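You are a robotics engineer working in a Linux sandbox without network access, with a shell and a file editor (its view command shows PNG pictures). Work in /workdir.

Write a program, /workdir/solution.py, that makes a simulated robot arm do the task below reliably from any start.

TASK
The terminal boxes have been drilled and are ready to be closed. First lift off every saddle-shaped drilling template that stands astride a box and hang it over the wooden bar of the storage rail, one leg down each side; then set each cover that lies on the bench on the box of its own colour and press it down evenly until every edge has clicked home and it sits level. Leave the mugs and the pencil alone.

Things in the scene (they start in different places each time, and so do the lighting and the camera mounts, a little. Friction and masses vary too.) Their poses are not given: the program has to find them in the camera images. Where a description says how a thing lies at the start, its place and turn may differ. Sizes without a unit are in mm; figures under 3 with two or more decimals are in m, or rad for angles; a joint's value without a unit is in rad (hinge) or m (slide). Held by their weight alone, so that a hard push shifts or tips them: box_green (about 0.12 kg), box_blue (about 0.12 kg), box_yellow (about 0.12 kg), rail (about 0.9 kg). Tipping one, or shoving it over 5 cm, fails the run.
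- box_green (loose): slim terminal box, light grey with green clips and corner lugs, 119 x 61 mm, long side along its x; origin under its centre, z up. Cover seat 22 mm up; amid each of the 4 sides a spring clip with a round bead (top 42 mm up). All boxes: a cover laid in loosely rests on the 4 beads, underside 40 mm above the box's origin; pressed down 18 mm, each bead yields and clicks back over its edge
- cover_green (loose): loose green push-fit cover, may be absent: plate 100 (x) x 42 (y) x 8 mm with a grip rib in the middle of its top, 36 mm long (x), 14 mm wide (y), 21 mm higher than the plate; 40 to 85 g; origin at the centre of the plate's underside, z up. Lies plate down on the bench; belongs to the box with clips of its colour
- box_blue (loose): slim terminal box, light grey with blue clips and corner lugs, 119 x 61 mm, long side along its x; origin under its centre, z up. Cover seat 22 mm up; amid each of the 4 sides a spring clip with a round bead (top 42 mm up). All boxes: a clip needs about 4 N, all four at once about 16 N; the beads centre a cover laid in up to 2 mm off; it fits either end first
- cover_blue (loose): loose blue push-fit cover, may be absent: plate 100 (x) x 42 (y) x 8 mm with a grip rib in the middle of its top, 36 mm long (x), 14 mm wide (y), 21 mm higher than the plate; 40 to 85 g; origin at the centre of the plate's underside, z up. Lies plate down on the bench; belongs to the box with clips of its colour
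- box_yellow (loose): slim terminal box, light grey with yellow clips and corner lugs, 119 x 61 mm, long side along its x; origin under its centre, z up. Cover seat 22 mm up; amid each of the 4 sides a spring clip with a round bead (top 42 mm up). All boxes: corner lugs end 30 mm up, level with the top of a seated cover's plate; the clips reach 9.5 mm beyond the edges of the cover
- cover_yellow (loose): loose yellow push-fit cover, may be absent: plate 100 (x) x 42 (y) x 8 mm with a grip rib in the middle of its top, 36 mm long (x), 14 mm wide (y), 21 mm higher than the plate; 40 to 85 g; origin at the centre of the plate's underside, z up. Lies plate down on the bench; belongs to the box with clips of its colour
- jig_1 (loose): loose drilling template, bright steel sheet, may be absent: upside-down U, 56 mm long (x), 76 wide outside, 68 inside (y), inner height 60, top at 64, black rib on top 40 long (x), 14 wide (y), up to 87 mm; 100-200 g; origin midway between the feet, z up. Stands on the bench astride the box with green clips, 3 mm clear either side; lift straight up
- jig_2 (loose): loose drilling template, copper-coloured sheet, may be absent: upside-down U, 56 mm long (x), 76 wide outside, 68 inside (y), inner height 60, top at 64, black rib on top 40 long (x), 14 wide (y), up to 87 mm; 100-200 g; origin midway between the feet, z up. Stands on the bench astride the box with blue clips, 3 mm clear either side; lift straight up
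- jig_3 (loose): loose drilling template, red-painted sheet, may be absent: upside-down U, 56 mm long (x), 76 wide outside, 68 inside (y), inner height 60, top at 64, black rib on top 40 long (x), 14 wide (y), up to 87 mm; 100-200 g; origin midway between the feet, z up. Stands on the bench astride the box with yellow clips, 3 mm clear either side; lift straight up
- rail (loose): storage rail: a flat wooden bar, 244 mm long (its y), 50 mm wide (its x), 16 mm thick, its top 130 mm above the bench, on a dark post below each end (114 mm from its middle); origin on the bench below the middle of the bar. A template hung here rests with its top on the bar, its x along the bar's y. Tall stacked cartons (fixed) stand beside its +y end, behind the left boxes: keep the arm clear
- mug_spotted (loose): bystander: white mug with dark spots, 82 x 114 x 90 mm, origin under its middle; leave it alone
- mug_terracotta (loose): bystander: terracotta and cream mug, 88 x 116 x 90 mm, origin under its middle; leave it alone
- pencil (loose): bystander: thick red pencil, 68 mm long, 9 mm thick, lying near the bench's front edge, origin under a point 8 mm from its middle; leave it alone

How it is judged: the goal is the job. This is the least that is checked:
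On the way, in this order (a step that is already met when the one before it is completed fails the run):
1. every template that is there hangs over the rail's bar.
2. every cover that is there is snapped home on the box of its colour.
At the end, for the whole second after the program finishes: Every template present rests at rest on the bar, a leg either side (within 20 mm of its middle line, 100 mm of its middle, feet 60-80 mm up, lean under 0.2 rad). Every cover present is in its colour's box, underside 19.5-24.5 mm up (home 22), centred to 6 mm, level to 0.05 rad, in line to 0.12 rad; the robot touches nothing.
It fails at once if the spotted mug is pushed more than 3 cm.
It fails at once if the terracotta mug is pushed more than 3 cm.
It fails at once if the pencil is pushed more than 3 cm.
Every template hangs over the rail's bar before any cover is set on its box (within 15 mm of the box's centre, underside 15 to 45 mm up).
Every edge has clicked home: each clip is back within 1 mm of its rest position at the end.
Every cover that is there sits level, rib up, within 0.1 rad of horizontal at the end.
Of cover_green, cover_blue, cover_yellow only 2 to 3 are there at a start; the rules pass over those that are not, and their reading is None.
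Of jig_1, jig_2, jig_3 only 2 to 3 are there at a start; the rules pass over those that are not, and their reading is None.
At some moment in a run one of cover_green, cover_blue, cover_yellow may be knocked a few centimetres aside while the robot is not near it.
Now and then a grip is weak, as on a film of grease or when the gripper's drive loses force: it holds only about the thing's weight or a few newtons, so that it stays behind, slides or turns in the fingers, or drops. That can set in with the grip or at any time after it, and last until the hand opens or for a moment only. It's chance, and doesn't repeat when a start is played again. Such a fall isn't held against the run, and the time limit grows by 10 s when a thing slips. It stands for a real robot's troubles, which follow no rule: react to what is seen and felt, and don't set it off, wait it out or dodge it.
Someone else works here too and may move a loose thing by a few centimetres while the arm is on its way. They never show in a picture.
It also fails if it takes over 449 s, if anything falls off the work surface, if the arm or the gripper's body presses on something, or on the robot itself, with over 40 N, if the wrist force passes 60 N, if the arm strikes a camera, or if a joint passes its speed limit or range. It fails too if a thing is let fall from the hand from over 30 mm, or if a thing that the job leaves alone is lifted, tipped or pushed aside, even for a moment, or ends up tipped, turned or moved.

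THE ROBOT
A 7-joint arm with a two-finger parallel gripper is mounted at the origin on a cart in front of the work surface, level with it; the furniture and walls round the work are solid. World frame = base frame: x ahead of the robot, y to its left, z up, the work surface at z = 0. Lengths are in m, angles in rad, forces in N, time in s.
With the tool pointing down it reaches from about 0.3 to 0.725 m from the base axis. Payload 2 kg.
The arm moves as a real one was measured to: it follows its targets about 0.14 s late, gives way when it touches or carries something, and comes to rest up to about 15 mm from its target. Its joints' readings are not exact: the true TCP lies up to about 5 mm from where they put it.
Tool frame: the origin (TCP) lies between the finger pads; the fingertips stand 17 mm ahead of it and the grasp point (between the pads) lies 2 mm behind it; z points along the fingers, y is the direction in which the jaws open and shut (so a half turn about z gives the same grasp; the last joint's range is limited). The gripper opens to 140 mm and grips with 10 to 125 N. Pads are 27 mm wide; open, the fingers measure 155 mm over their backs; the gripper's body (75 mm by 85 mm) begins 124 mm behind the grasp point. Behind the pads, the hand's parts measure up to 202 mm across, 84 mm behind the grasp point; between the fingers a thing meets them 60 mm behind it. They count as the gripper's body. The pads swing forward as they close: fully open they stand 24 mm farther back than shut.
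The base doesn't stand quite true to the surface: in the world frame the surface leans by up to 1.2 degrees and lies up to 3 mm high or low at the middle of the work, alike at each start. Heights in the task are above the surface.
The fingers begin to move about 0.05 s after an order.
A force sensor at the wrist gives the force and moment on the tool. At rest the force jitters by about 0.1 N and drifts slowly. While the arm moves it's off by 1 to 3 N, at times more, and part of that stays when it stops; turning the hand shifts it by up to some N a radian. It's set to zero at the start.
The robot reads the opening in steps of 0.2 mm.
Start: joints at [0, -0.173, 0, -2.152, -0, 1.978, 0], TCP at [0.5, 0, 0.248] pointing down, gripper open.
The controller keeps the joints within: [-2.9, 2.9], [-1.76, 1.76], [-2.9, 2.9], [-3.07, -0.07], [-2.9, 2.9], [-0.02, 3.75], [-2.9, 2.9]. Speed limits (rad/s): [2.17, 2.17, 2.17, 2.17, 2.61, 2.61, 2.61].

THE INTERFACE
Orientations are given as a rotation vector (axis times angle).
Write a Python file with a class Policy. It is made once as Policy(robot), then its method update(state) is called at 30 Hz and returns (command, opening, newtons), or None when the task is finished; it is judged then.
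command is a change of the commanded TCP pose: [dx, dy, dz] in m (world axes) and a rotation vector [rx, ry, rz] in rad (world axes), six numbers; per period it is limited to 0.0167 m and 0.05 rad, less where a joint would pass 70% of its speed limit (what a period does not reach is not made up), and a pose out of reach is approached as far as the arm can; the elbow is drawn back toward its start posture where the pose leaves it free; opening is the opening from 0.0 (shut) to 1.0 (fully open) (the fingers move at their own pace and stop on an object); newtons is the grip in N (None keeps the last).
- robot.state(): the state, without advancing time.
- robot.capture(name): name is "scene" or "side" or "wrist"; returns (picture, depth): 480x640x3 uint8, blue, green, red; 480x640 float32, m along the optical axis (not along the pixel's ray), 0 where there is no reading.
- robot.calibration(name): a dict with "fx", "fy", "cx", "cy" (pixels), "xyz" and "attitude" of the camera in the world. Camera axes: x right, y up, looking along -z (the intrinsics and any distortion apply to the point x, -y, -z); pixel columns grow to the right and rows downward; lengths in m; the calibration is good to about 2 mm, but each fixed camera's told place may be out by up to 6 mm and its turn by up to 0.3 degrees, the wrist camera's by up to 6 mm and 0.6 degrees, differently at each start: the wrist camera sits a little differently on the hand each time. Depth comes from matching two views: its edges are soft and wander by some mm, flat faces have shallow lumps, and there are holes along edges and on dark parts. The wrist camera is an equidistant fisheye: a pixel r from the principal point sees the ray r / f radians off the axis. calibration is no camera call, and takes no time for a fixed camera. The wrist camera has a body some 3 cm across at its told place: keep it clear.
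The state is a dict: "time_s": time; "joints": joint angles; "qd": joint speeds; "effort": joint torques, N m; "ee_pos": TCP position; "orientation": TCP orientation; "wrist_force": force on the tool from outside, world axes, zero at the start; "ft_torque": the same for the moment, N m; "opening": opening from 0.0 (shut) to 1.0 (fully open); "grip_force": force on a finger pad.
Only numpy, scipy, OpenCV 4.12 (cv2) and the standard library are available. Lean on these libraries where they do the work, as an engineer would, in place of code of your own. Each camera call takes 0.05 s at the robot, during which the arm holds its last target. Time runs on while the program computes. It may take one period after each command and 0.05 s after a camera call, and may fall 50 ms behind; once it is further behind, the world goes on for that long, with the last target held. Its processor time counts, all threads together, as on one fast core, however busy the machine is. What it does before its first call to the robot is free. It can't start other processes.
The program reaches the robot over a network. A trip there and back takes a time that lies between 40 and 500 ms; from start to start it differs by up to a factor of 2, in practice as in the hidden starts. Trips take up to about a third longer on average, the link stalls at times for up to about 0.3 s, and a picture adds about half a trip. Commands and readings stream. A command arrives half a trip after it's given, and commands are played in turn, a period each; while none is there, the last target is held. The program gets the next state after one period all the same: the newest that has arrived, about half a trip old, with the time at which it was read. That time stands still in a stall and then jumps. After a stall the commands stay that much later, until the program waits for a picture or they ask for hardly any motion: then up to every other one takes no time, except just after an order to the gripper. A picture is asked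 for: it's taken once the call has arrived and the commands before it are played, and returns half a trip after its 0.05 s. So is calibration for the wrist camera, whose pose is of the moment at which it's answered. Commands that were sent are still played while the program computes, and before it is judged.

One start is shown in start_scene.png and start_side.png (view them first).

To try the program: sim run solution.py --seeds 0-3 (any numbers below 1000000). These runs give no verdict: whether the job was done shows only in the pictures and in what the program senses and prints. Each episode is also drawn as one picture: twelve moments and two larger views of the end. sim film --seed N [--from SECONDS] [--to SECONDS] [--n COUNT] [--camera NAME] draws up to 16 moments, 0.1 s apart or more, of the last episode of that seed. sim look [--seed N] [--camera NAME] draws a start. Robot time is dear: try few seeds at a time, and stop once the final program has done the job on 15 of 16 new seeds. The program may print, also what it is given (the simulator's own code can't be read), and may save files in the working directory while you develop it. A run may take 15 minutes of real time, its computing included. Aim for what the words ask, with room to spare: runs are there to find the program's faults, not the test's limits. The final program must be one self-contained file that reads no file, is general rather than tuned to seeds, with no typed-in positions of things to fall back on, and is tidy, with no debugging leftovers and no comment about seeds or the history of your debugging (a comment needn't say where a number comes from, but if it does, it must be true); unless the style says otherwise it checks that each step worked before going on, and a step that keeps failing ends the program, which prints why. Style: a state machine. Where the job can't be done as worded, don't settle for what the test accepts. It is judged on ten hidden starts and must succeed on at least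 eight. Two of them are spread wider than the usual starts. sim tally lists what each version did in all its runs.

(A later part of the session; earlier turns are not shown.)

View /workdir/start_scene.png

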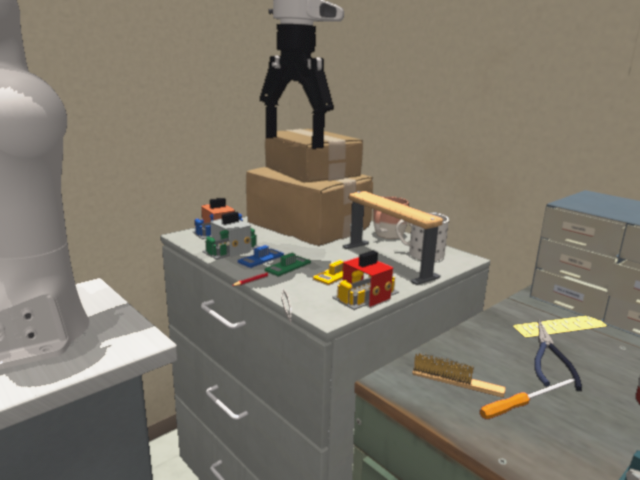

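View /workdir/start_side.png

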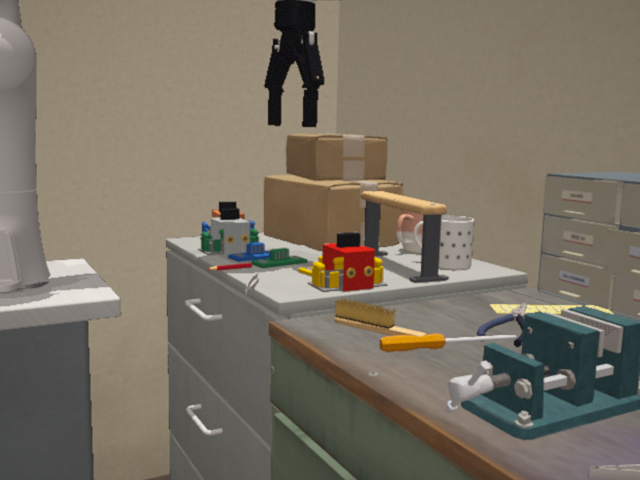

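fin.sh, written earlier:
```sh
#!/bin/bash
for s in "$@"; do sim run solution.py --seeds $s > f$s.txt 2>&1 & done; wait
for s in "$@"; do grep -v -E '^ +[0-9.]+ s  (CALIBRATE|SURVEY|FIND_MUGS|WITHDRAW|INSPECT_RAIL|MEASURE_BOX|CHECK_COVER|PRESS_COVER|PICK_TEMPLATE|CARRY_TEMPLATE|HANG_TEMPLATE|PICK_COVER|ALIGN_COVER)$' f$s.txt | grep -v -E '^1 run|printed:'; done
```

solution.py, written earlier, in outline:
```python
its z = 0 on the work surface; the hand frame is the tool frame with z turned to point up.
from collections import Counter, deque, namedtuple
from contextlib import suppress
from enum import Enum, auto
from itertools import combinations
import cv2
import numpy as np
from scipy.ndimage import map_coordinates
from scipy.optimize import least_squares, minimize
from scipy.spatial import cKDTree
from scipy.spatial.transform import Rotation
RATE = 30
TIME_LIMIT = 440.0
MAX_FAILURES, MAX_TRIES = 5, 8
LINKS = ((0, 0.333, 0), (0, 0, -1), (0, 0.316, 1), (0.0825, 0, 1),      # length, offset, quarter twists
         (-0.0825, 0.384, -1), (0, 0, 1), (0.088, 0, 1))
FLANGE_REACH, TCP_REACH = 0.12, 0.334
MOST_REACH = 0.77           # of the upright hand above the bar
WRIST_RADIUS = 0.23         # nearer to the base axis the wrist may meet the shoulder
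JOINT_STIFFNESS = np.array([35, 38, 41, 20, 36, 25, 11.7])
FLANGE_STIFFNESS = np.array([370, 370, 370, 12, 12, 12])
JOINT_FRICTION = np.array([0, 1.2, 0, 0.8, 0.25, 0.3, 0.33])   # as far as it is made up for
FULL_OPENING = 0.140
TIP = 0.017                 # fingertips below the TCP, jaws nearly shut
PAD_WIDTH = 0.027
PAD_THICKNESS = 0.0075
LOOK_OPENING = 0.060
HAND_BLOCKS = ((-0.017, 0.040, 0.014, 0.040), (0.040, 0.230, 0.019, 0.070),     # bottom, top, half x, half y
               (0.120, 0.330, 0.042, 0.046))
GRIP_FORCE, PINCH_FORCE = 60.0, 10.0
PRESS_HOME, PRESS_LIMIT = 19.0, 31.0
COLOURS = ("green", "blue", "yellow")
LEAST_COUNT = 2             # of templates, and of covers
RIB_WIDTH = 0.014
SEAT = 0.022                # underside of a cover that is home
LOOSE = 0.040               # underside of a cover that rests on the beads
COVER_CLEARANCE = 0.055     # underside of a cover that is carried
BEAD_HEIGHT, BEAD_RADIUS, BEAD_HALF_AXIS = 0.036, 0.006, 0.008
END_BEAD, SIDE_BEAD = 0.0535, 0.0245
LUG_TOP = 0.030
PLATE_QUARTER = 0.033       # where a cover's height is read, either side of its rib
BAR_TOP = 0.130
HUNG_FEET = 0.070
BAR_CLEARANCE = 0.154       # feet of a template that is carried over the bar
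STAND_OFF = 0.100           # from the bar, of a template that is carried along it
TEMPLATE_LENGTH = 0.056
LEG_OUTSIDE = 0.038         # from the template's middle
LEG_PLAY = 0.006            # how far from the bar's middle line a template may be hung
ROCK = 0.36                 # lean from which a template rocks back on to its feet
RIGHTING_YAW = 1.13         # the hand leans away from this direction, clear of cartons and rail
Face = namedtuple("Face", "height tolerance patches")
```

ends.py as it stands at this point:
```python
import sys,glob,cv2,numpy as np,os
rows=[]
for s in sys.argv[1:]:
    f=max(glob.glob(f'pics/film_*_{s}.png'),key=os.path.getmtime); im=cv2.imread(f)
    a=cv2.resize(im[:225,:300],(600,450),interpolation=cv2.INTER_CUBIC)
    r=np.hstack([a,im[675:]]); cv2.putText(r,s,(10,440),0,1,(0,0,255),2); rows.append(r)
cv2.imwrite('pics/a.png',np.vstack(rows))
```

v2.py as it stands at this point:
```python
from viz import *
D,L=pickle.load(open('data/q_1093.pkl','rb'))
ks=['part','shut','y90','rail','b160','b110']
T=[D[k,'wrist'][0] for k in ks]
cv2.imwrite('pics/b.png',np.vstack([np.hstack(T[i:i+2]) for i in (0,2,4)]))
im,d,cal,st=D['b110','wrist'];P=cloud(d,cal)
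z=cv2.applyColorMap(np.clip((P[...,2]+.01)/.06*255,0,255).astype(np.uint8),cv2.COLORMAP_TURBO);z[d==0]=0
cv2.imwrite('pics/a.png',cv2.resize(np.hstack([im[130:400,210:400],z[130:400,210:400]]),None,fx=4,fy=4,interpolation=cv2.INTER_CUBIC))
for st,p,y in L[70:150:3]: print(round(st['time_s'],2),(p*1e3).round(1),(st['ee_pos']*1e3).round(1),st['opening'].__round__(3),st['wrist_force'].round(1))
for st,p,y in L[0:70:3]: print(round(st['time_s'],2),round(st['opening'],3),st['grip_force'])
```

Call bash:
```json
{"restart": true}
```

```bash
cd /workdir; md5sum solution.py; pgrep -af "sim run" ; ls -l f21[5-9].txt; for s in 215 216 217 218 219; do echo "== $s"; grep -E "^seed|failed|meets|done|giving|peaks" f$s.txt; done; timeout 30 sim tally | tail -12; grep -n -i -E "print\(|open\(|pickle|seed|debug|TODO" solution.py
```

```text
f68d1a6acad66d71aa9d0ec0b8e12bd4  solution.py
-rw-r--r-- 1 agent agent 1418 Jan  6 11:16 f215.txt
-rw-r--r-- 1 agent agent 1421 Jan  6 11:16 f216.txt
-rw-r--r-- 1 agent agent 1426 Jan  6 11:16 f217.txt
-rw-r--r-- 1 agent agent    0 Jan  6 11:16 f218.txt
-rw-r--r-- 1 agent agent    0 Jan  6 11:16 f219.txt
== 215
seed 215: ran (208.46 s, 10.33 s of it while the program computed)
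  peaks (forces smoothed over 0.04 s; joint_speed as a share of its limit): {'wrist_N': 23.63, 'joint_speed': 0.49}; upsets: ['rail was moved 25 mm at 10.3 s', 'cover_green knocked at 59.1 s']
     206.5 s  the job is done
seed 215 drawn, picture: /workdir/pics/film_80_215.png
== 216
seed 216: ran (213.25 s, 10.49 s of it while the program computed)
  peaks (forces smoothed over 0.04 s; joint_speed as a share of its limit): {'wrist_N': 23.81, 'joint_speed': 0.49}; upsets: ['rail was moved 17 mm at 10.0 s', 'cover_yellow knocked at 19.4 s']
     211.2 s  the job is done
seed 216 drawn, picture: /workdir/pics/film_82_216.png
== 217
seed 217: ran (194.3 s, 9.09 s of it while the program computed)
  peaks (forces smoothed over 0.04 s; joint_speed as a share of its limit): {'wrist_N': 23.19, 'joint_speed': 0.49}; upsets: ['cover_green knocked at 30.1 s']
     192.5 s  the job is done
seed 217 drawn, picture: /workdir/pics/film_81_217.png
== 218
== 219
version 23, dev_16.py: 1 runs, on seeds 16; peak wrist force 39 N, highest fall 0 mm, largest shift of a thing to be left alone 1 mm
version 24, dev_18.py: 1 runs, on seeds 18; peak wrist force 41 N, highest fall 1 mm, largest shift of a thing to be left alone 11 mm
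version 25, dev_16.py: 1 runs, on seeds 16; peak wrist force 8 N, highest fall 0 mm, largest shift of a thing to be left alone 6 mm
version 26, dev_18.py: 1 runs, on seeds 18; peak wrist force 39 N, highest fall 0 mm, largest shift of a thing to be left alone 11 mm
version 27, dev_16.py: 1 runs, on seeds 16; peak wrist force 39 N, highest fall 0 mm, largest shift of a thing to be left alone 0 mm
version 28, dev_18.py: 1 runs, on seeds 18; peak wrist force 36 N, highest fall 1 mm, largest shift of a thing to be left alone 11 mm
version 29, dev_16.py: 1 runs, on seeds 16; peak wrist force 37 N, highest fall 0 mm, largest shift of a thing to be left alone 0 mm
version 30, solution.py: 16 runs, on seeds 100-115; peak wrist force 26 N, highest fall 0 mm, largest shift of a thing to be left alone 1 mm
version 31, dev_113.py: 1 runs, on seeds 113; peak wrist force 22 N, highest fall 0 mm, largest shift of a thing to be left alone 1 mm
version 32, solution.py: 4 runs, on seeds 200-203; peak wrist force 23 N, highest fall 0 mm, largest shift of a thing to be left alone 1 mm
version 33, dev_201.py: 1 runs, on seeds 201; peak wrist force 0 N, highest fall 0 mm, largest shift of a thing to be left alone 0 mm
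version 34, solution.py as it stands: 17 runs, on seeds 201,204-219; peak wrist force 24 N, highest fall 621 mm, largest shift of a thing to be left alone 737 mm
849:        print(f"{self.arm.state['time_s']:6.1f} s  {text}")
```

```bash
cd /workdir && ls -lt pics | head -8; timeout 30 sim tally | cut -c1-260 | head -24; for s in 218 219; do timeout 50 sim film --seed $s --n 12 --camera scene; done; python3 ends.py 215 216 217
```

View /workdir/pics/a.png

```text
total 76068
-rw-r--r-- 1 agent agent  804842 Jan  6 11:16 film_81_217.png
-rw-r--r-- 1 agent agent  772143 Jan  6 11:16 film_80_215.png
-rw-r--r-- 1 agent agent  808342 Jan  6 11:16 film_82_216.png
-rw-r--r-- 1 agent agent 1848739 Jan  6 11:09 b.png
-rw-r--r-- 1 agent agent  649660 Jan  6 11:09 part_9_211.png
-rw-r--r-- 1 agent agent  257445 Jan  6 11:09 part_8_211.png
-rw-r--r-- 1 agent agent  562436 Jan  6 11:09 part_7_211.png
versions 1-22: 38 runs
version 23, dev_16.py: 1 runs, on seeds 16; peak wrist force 39 N, highest fall 0 mm, largest shift of a thing to be left alone 1 mm
version 24, dev_18.py: 1 runs, on seeds 18; peak wrist force 41 N, highest fall 1 mm, largest shift of a thing to be left alone 11 mm
version 25, dev_16.py: 1 runs, on seeds 16; peak wrist force 8 N, highest fall 0 mm, largest shift of a thing to be left alone 6 mm
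version 26, dev_18.py: 1 runs, on seeds 18; peak wrist force 39 N, highest fall 0 mm, largest shift of a thing to be left alone 11 mm
version 27, dev_16.py: 1 runs, on seeds 16; peak wrist force 39 N, highest fall 0 mm, largest shift of a thing to be left alone 0 mm
version 28, dev_18.py: 1 runs, on seeds 18; peak wrist force 36 N, highest fall 1 mm, largest shift of a thing to be left alone 11 mm
version 29, dev_16.py: 1 runs, on seeds 16; peak wrist force 37 N, highest fall 0 mm, largest shift of a thing to be left alone 0 mm
version 30, solution.py: 16 runs, on seeds 100-115; peak wrist force 26 N, highest fall 0 mm, largest shift of a thing to be left alone 1 mm
version 31, dev_113.py: 1 runs, on seeds 113; peak wrist force 22 N, highest fall 0 mm, largest shift of a thing to be left alone 1 mm
version 32, solution.py: 4 runs, on seeds 200-203; peak wrist force 23 N, highest fall 0 mm, largest shift of a thing to be left alone 1 mm
version 33, dev_201.py: 1 runs, on seeds 201; peak wrist force 0 N, highest fall 0 mm, largest shift of a thing to be left alone 0 mm
version 34, solution.py as it stands: 17 runs, on seeds 201,204-219; peak wrist force 24 N, highest fall 621 mm, largest shift of a thing to be left alone 737 mm
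picture: /workdir/pics/part_10_218.png
picture: /workdir/pics/part_11_219.png
```

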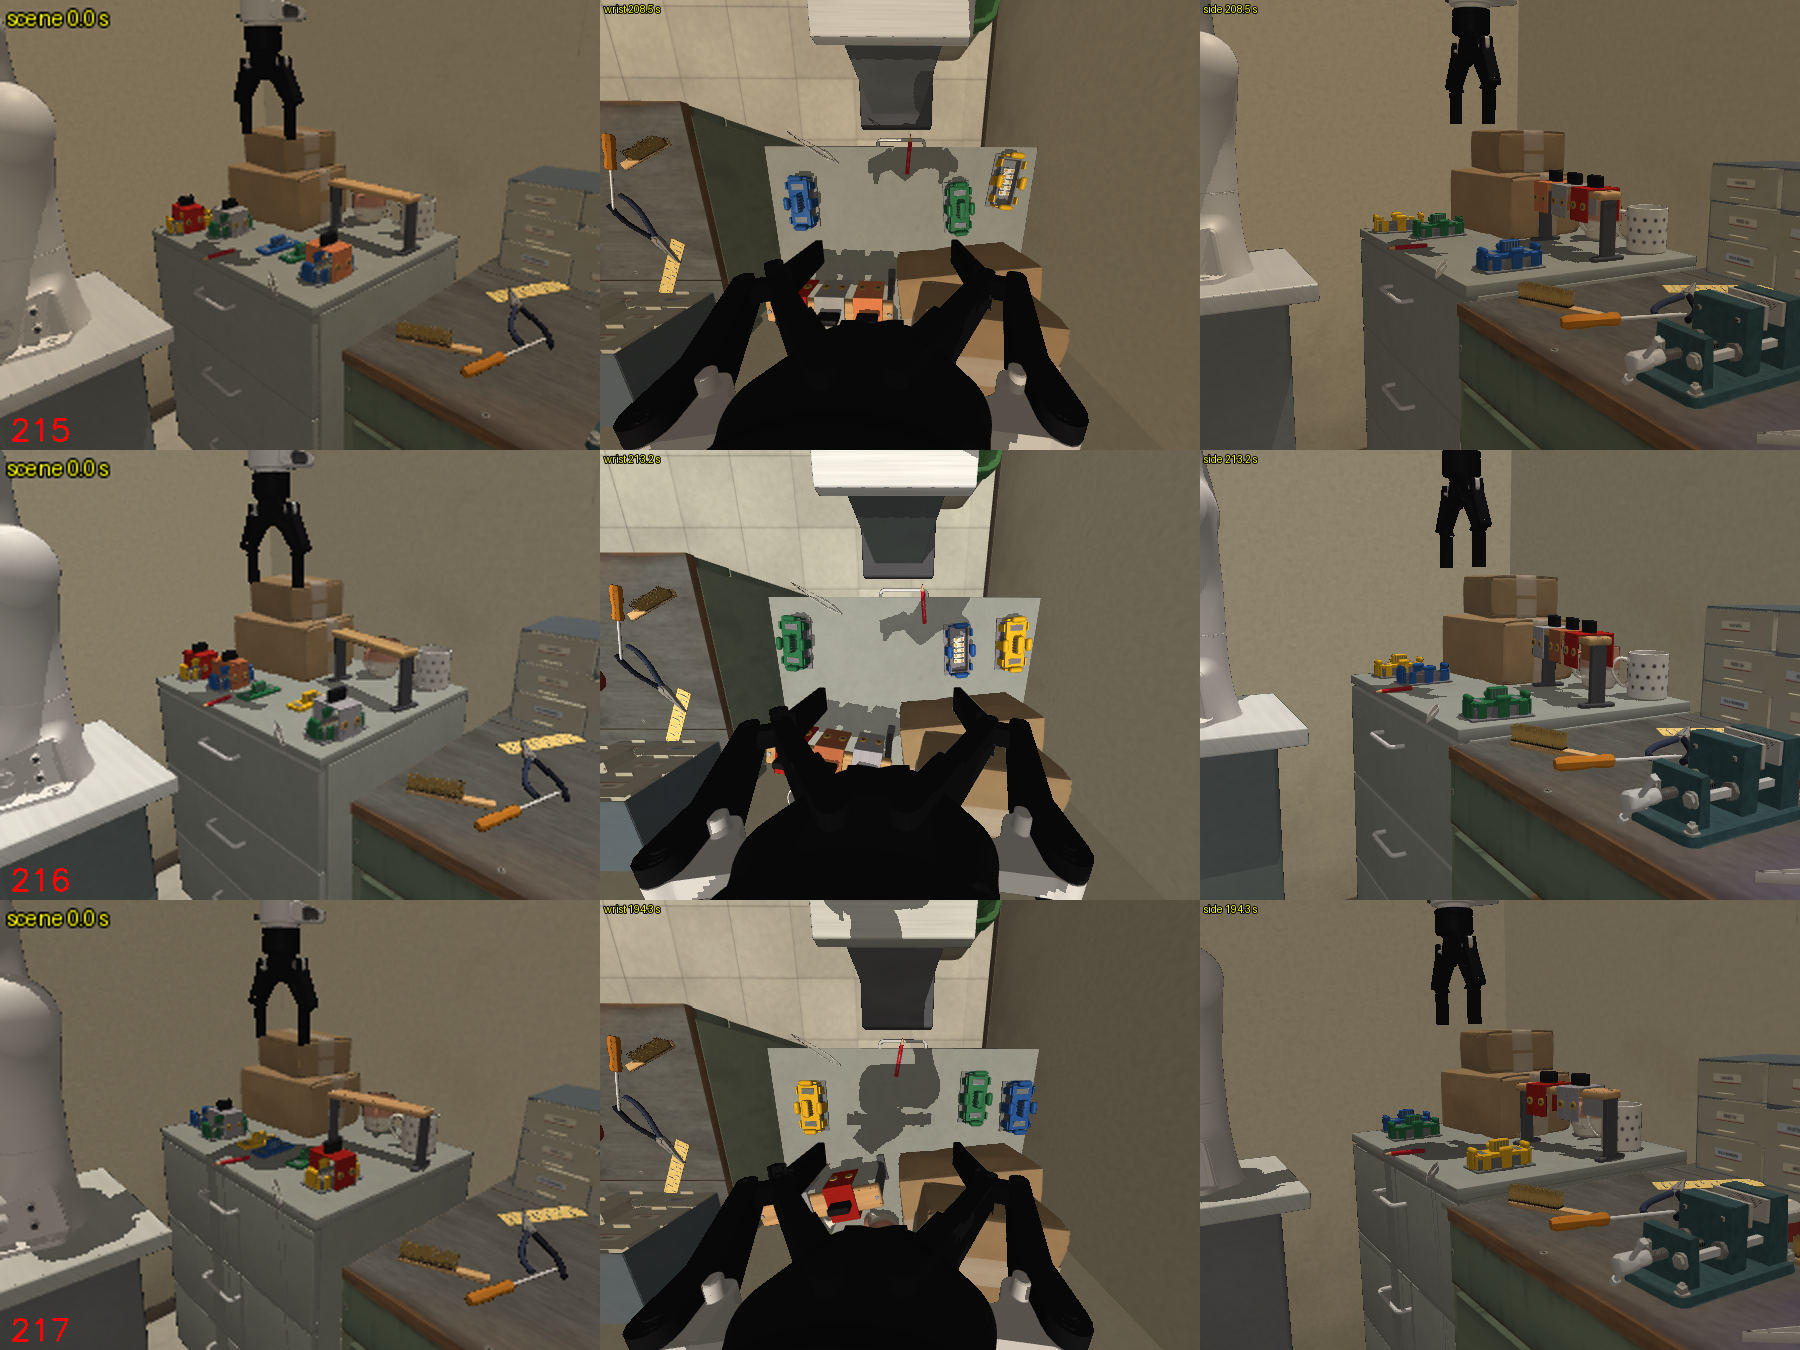

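View /workdir/pics/part_10_218.png

View /workdir/pics/part_11_219.png

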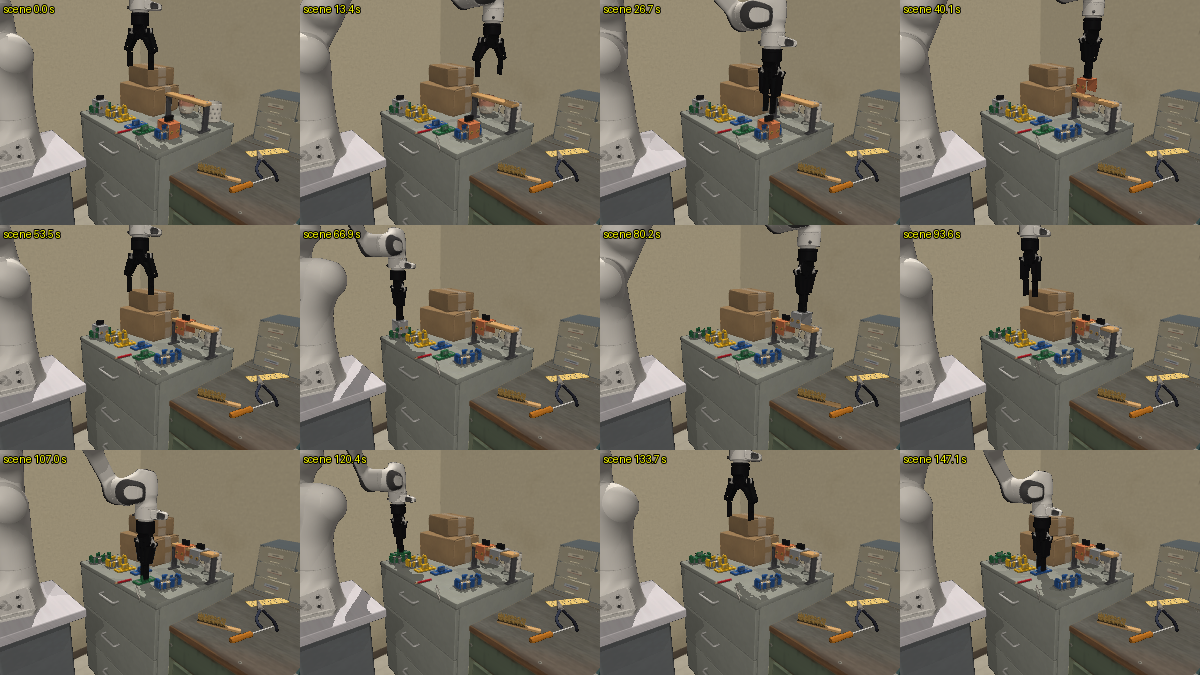

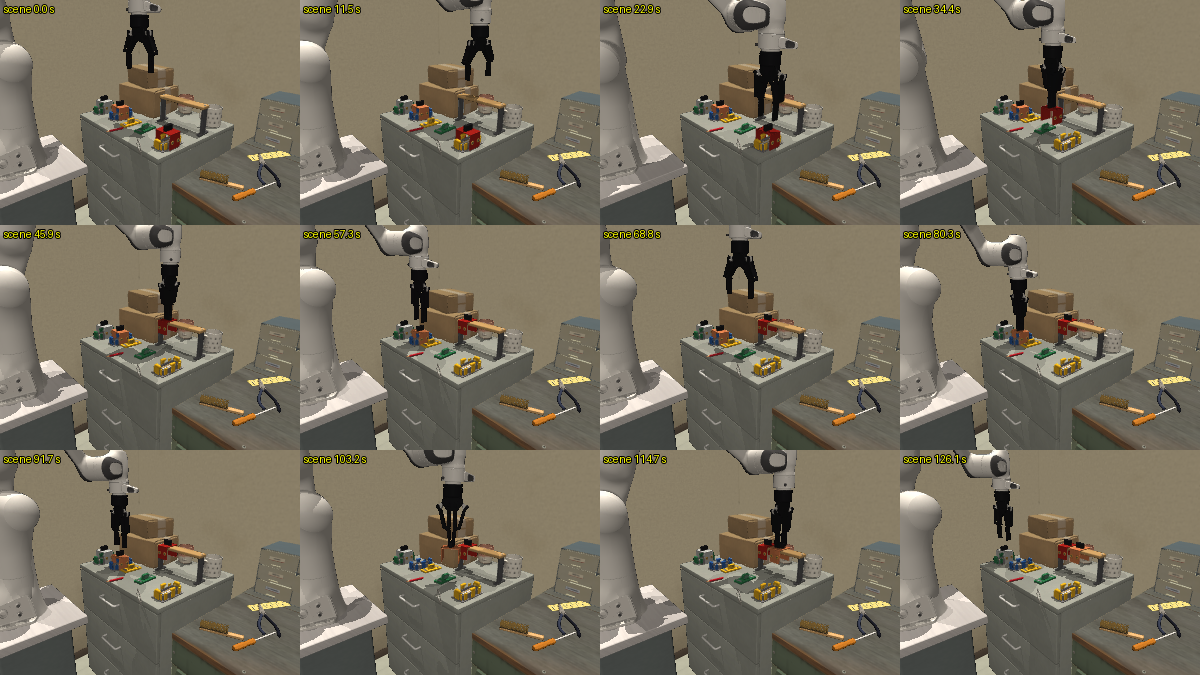

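```bash
cd /workdir && (setsid nohup ./fin.sh 218 219 > last.txt 2>&1 &) ; python3 - <<'E'
import glob,cv2,numpy as np,os
tiles=[]
for s in [201]+list(range(204,218)):
    im=cv2.imread(max(glob.glob(f'pics/film_*_{s}.png'),key=os.path.getmtime))
    c=lambda x,y: cv2.resize(im[y+75:y+160,x+150:x+245],(285,255),interpolation=cv2.INTER_CUBIC)
    t=np.hstack([c(0,0),c(900,450)]); cv2.putText(t,str(s),(5,245),0,1,(0,0,255),2); tiles.append(t)
cv2.imwrite('pics/b.png',np.vstack([np.hstack(tiles[i:i+3]) for i in range(0,15,3)]))
E
```

View /workdir/pics/b.png

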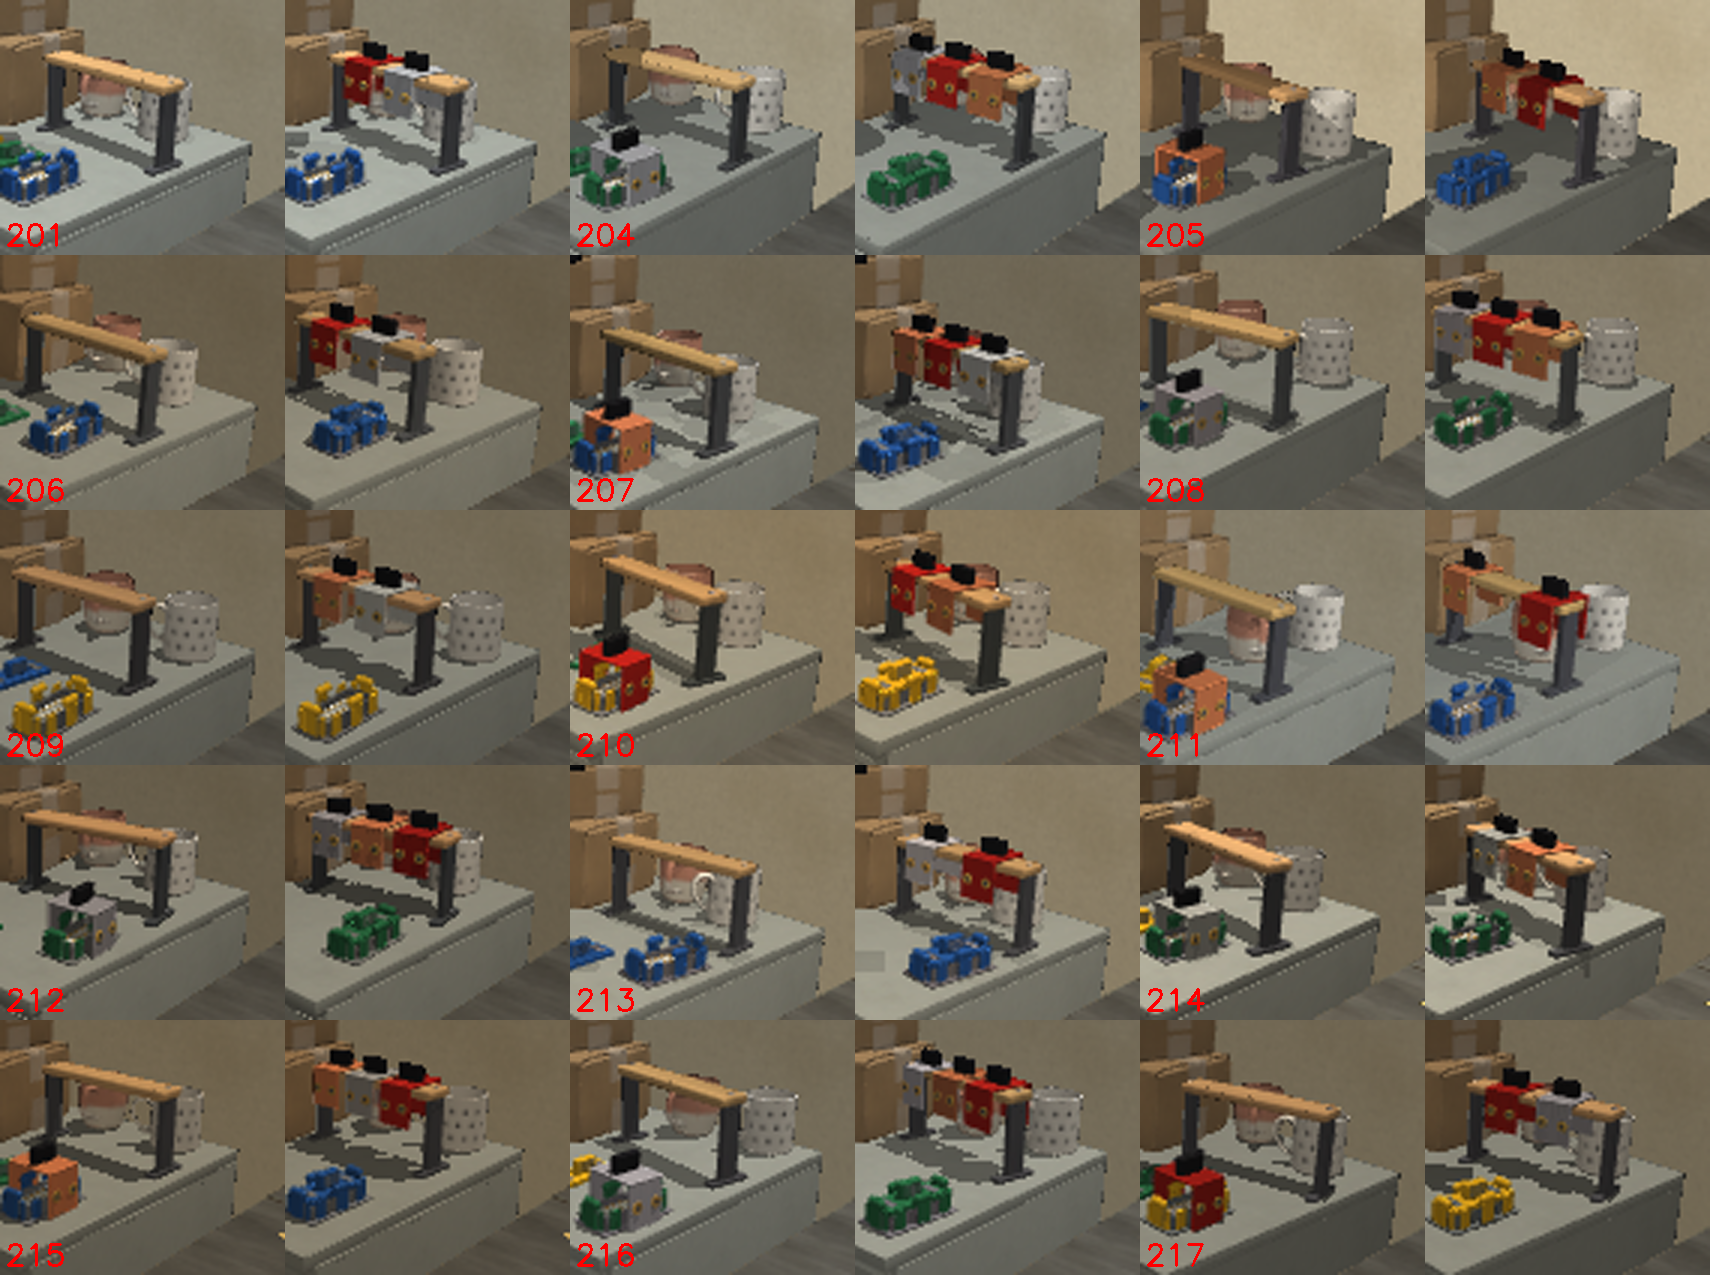

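```bash
cd /workdir && cat > chk.py <<'E'
import subprocess,re,cv2,numpy as np
from concurrent.futures import ThreadPoolExecutor as P
def job(s):
    t=float(re.findall(r'([\d.]+) s  \d of \d templates',open(f'f{s}.txt').read())[-1])-.5
    o=subprocess.run(f'timeout 60 sim film --seed {s} --from {t} --to {t+.1} --n 1 --camera wrist',shell=True,capture_output=True,text=True).stdout
    m=re.search(r'/workdir\S+png',o); im=cv2.imread(m[0])[:450,:450] if m else np.zeros((450,450,3),np.uint8)
    im=im.copy(); cv2.putText(im,str(s),(5,440),0,1,(0,0,255),2); return im
T=list(P(2).map(job,[204,205,207,208,212,214,215,216]))
cv2.imwrite('pics/b.png',np.vstack([np.hstack(T[:4]),np.hstack(T[4:])]))
a=cv2.imread('pics/part_10_218.png');b=cv2.imread('pics/part_11_219.png')
cv2.imwrite('pics/a.png',np.vstack([np.hstack([cv2.resize(i[y+60:y+180,x+70:x+250],None,fx=4,fy=4,interpolation=cv2.INTER_CUBIC) for x,y in((0,0),(900,450))]) for i in(a,b)]))
E
timeout 150 python3 chk.py
```

View /workdir/pics/b.png

View /workdir/pics/a.png

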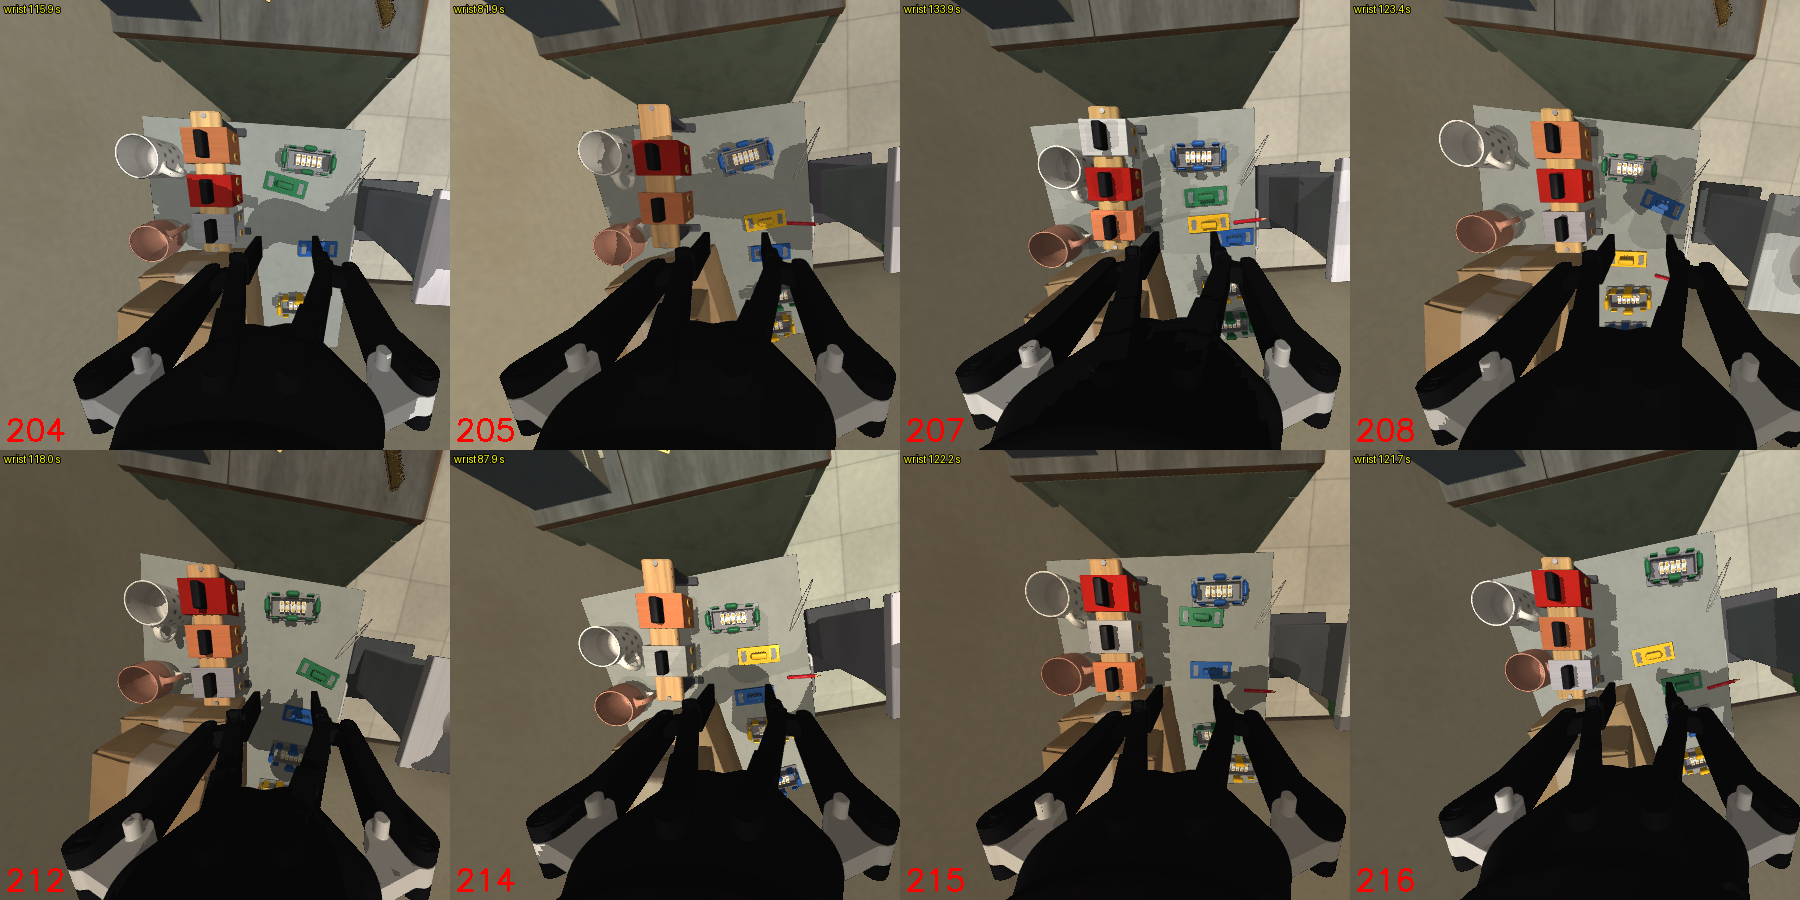

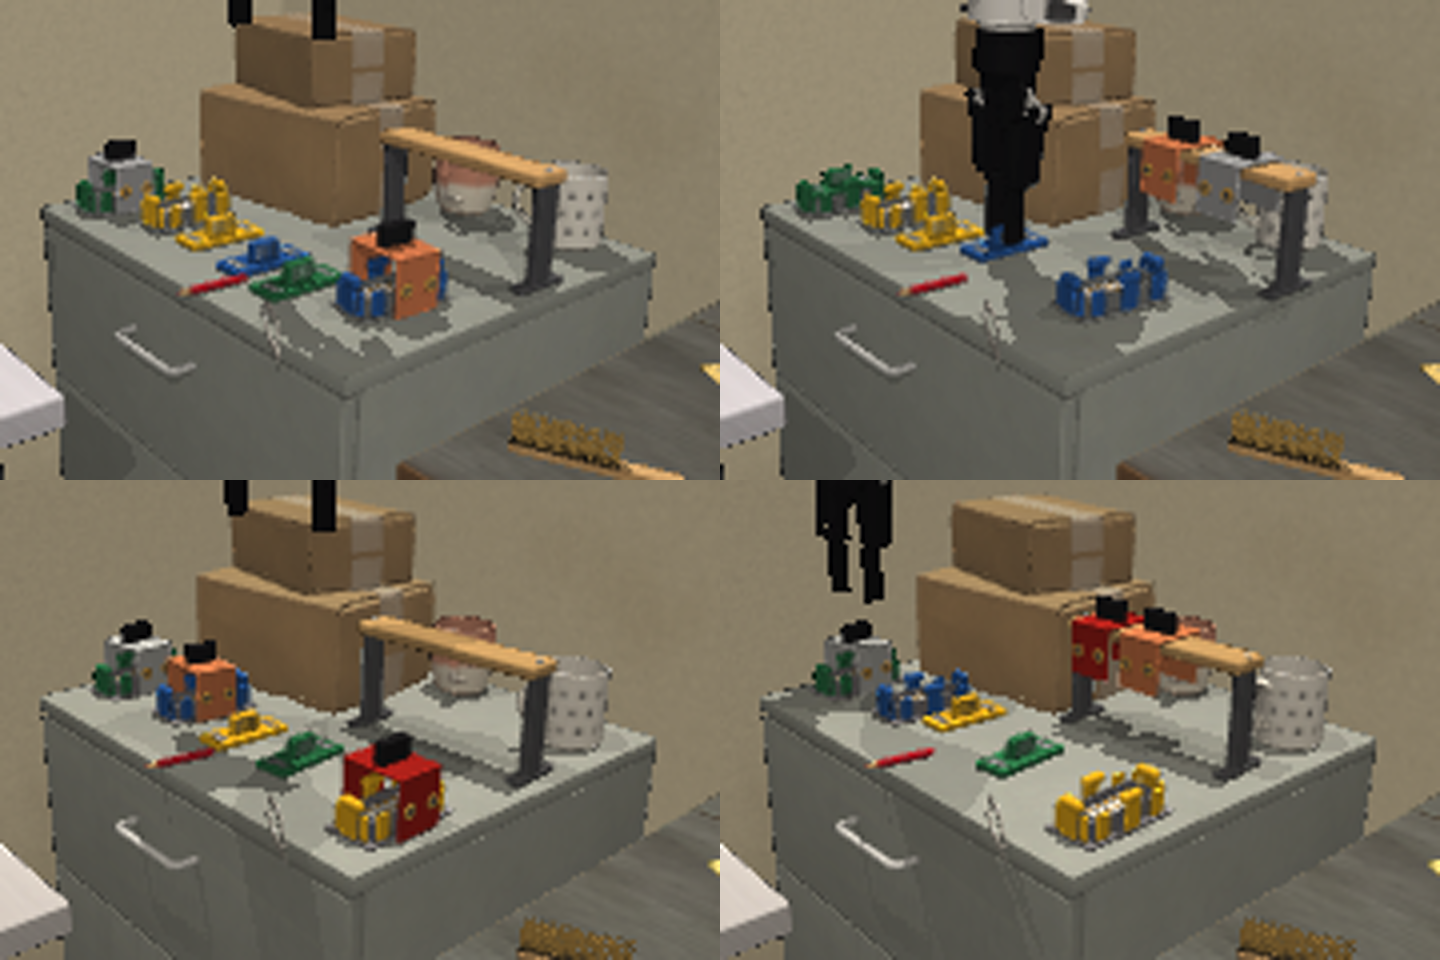

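```bash
cd /workdir && for i in $(seq 66); do grep -q "219 drawn" last.txt && break; sleep 5; done; cat last.txt; timeout 20 sim tally | tail -1; python3 ends.py 218 219; md5sum solution.py; python3 -c "import solution"; cat f20[4-9].txt f21[0-9].txt | grep -c "failed:"; cat f20[4-9].txt f21[0-9].txt | grep "failed:" | cut -c12- | sort | uniq -c; grep -l knocked f20[4-9].txt f21[0-9].txt | wc -l; grep -l "rail was moved" f20[4-9].txt f21[0-9].txt | wc -l
```

View /workdir/pics/a.png

```text
bash: line 17: setsid: command not found
version 34, solution.py as it stands: 17 runs, on seeds 201,204-219; peak wrist force 24 N, highest fall 621 mm, largest shift of a thing to be left alone 737 mm
f68d1a6acad66d71aa9d0ec0b8e12bd4  solution.py
7
      4 s  PICK_COVER failed: the grip is weak
      2 s  PICK_COVER failed: the thing slides in the fingers
      1 s  PICK_TEMPLATE failed: the thing slides in the fingers
11
8
Traceback (most recent call last):
  File "/workdir/ends.py", line 4, in <module>
    f=max(glob.glob(f'pics/film_*_{s}.png'),key=os.path.getmtime); im=cv2.imread(f)
ValueError: max() iterable argument is empty
```

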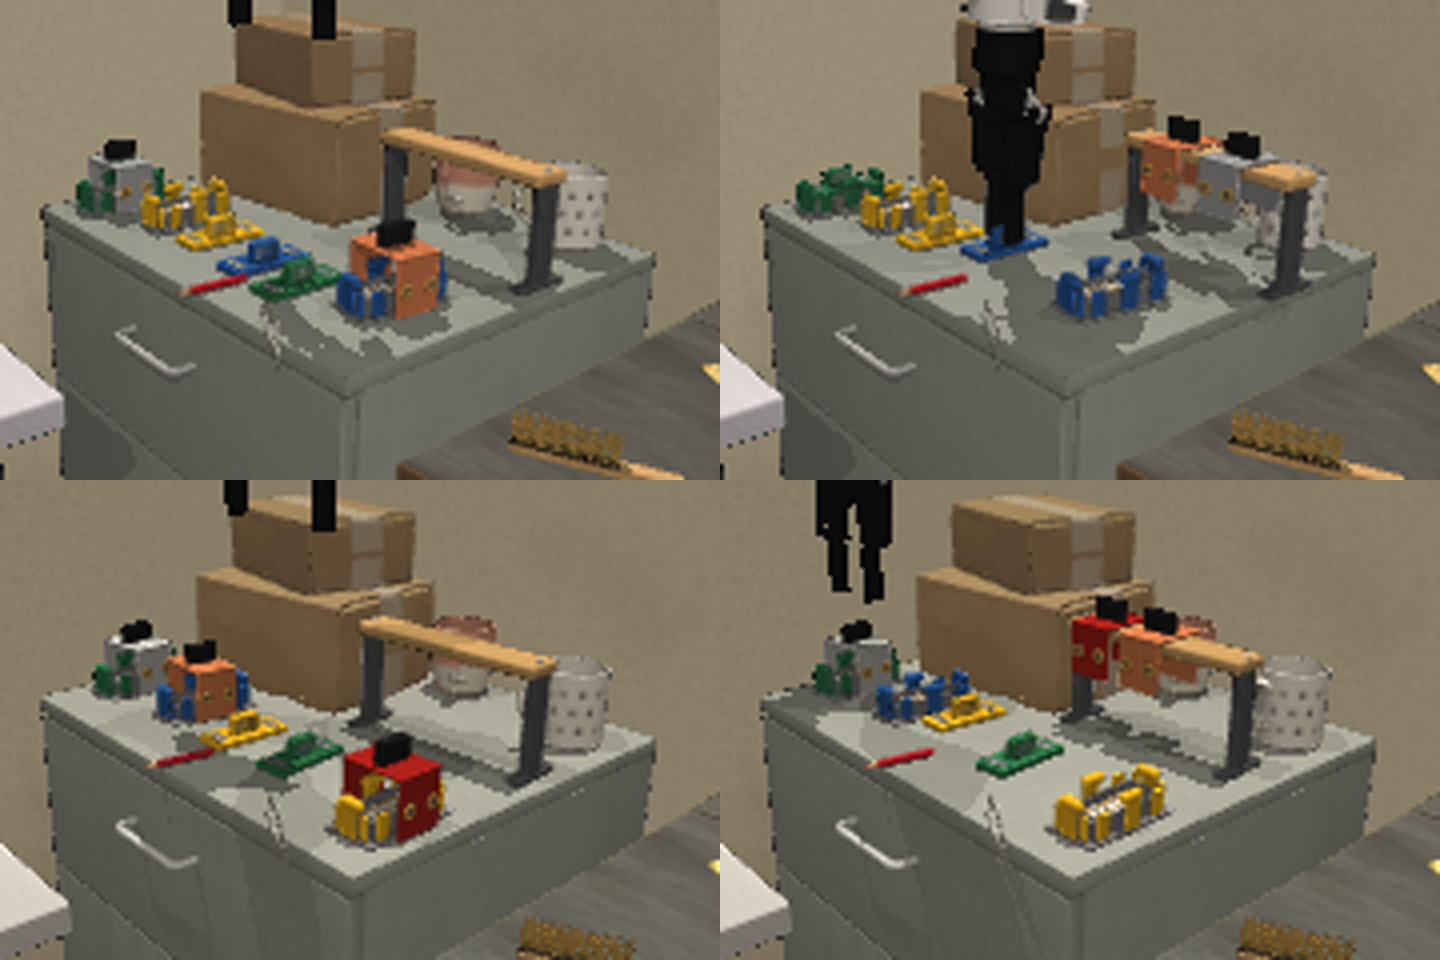

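```bash
cd /workdir && timeout 320 ./fin.sh 218 219; timeout 15 sim tally | tail -1; python3 ends.py 218 219
```

View /workdir/pics/a.png

```text
version 34, solution.py as it stands: 17 runs, on seeds 201,204-219; peak wrist force 24 N, highest fall 621 mm, largest shift of a thing to be left alone 737 mm
Traceback (most recent call last):
  File "/workdir/ends.py", line 4, in <module>
    f=max(glob.glob(f'pics/film_*_{s}.png'),key=os.path.getmtime); im=cv2.imread(f)
ValueError: max() iterable argument is empty
```

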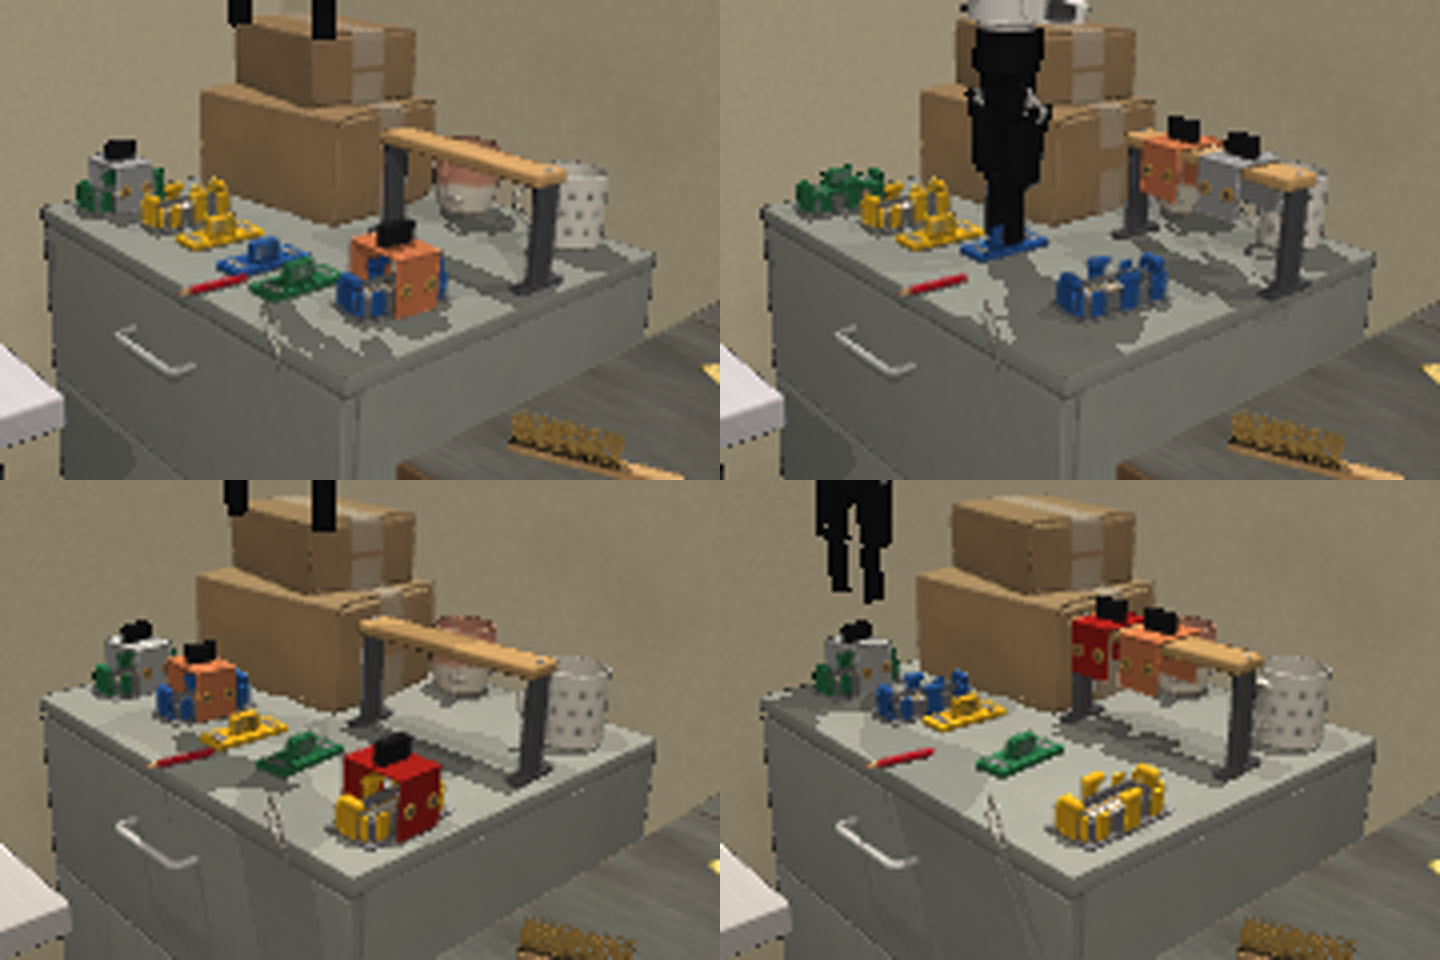

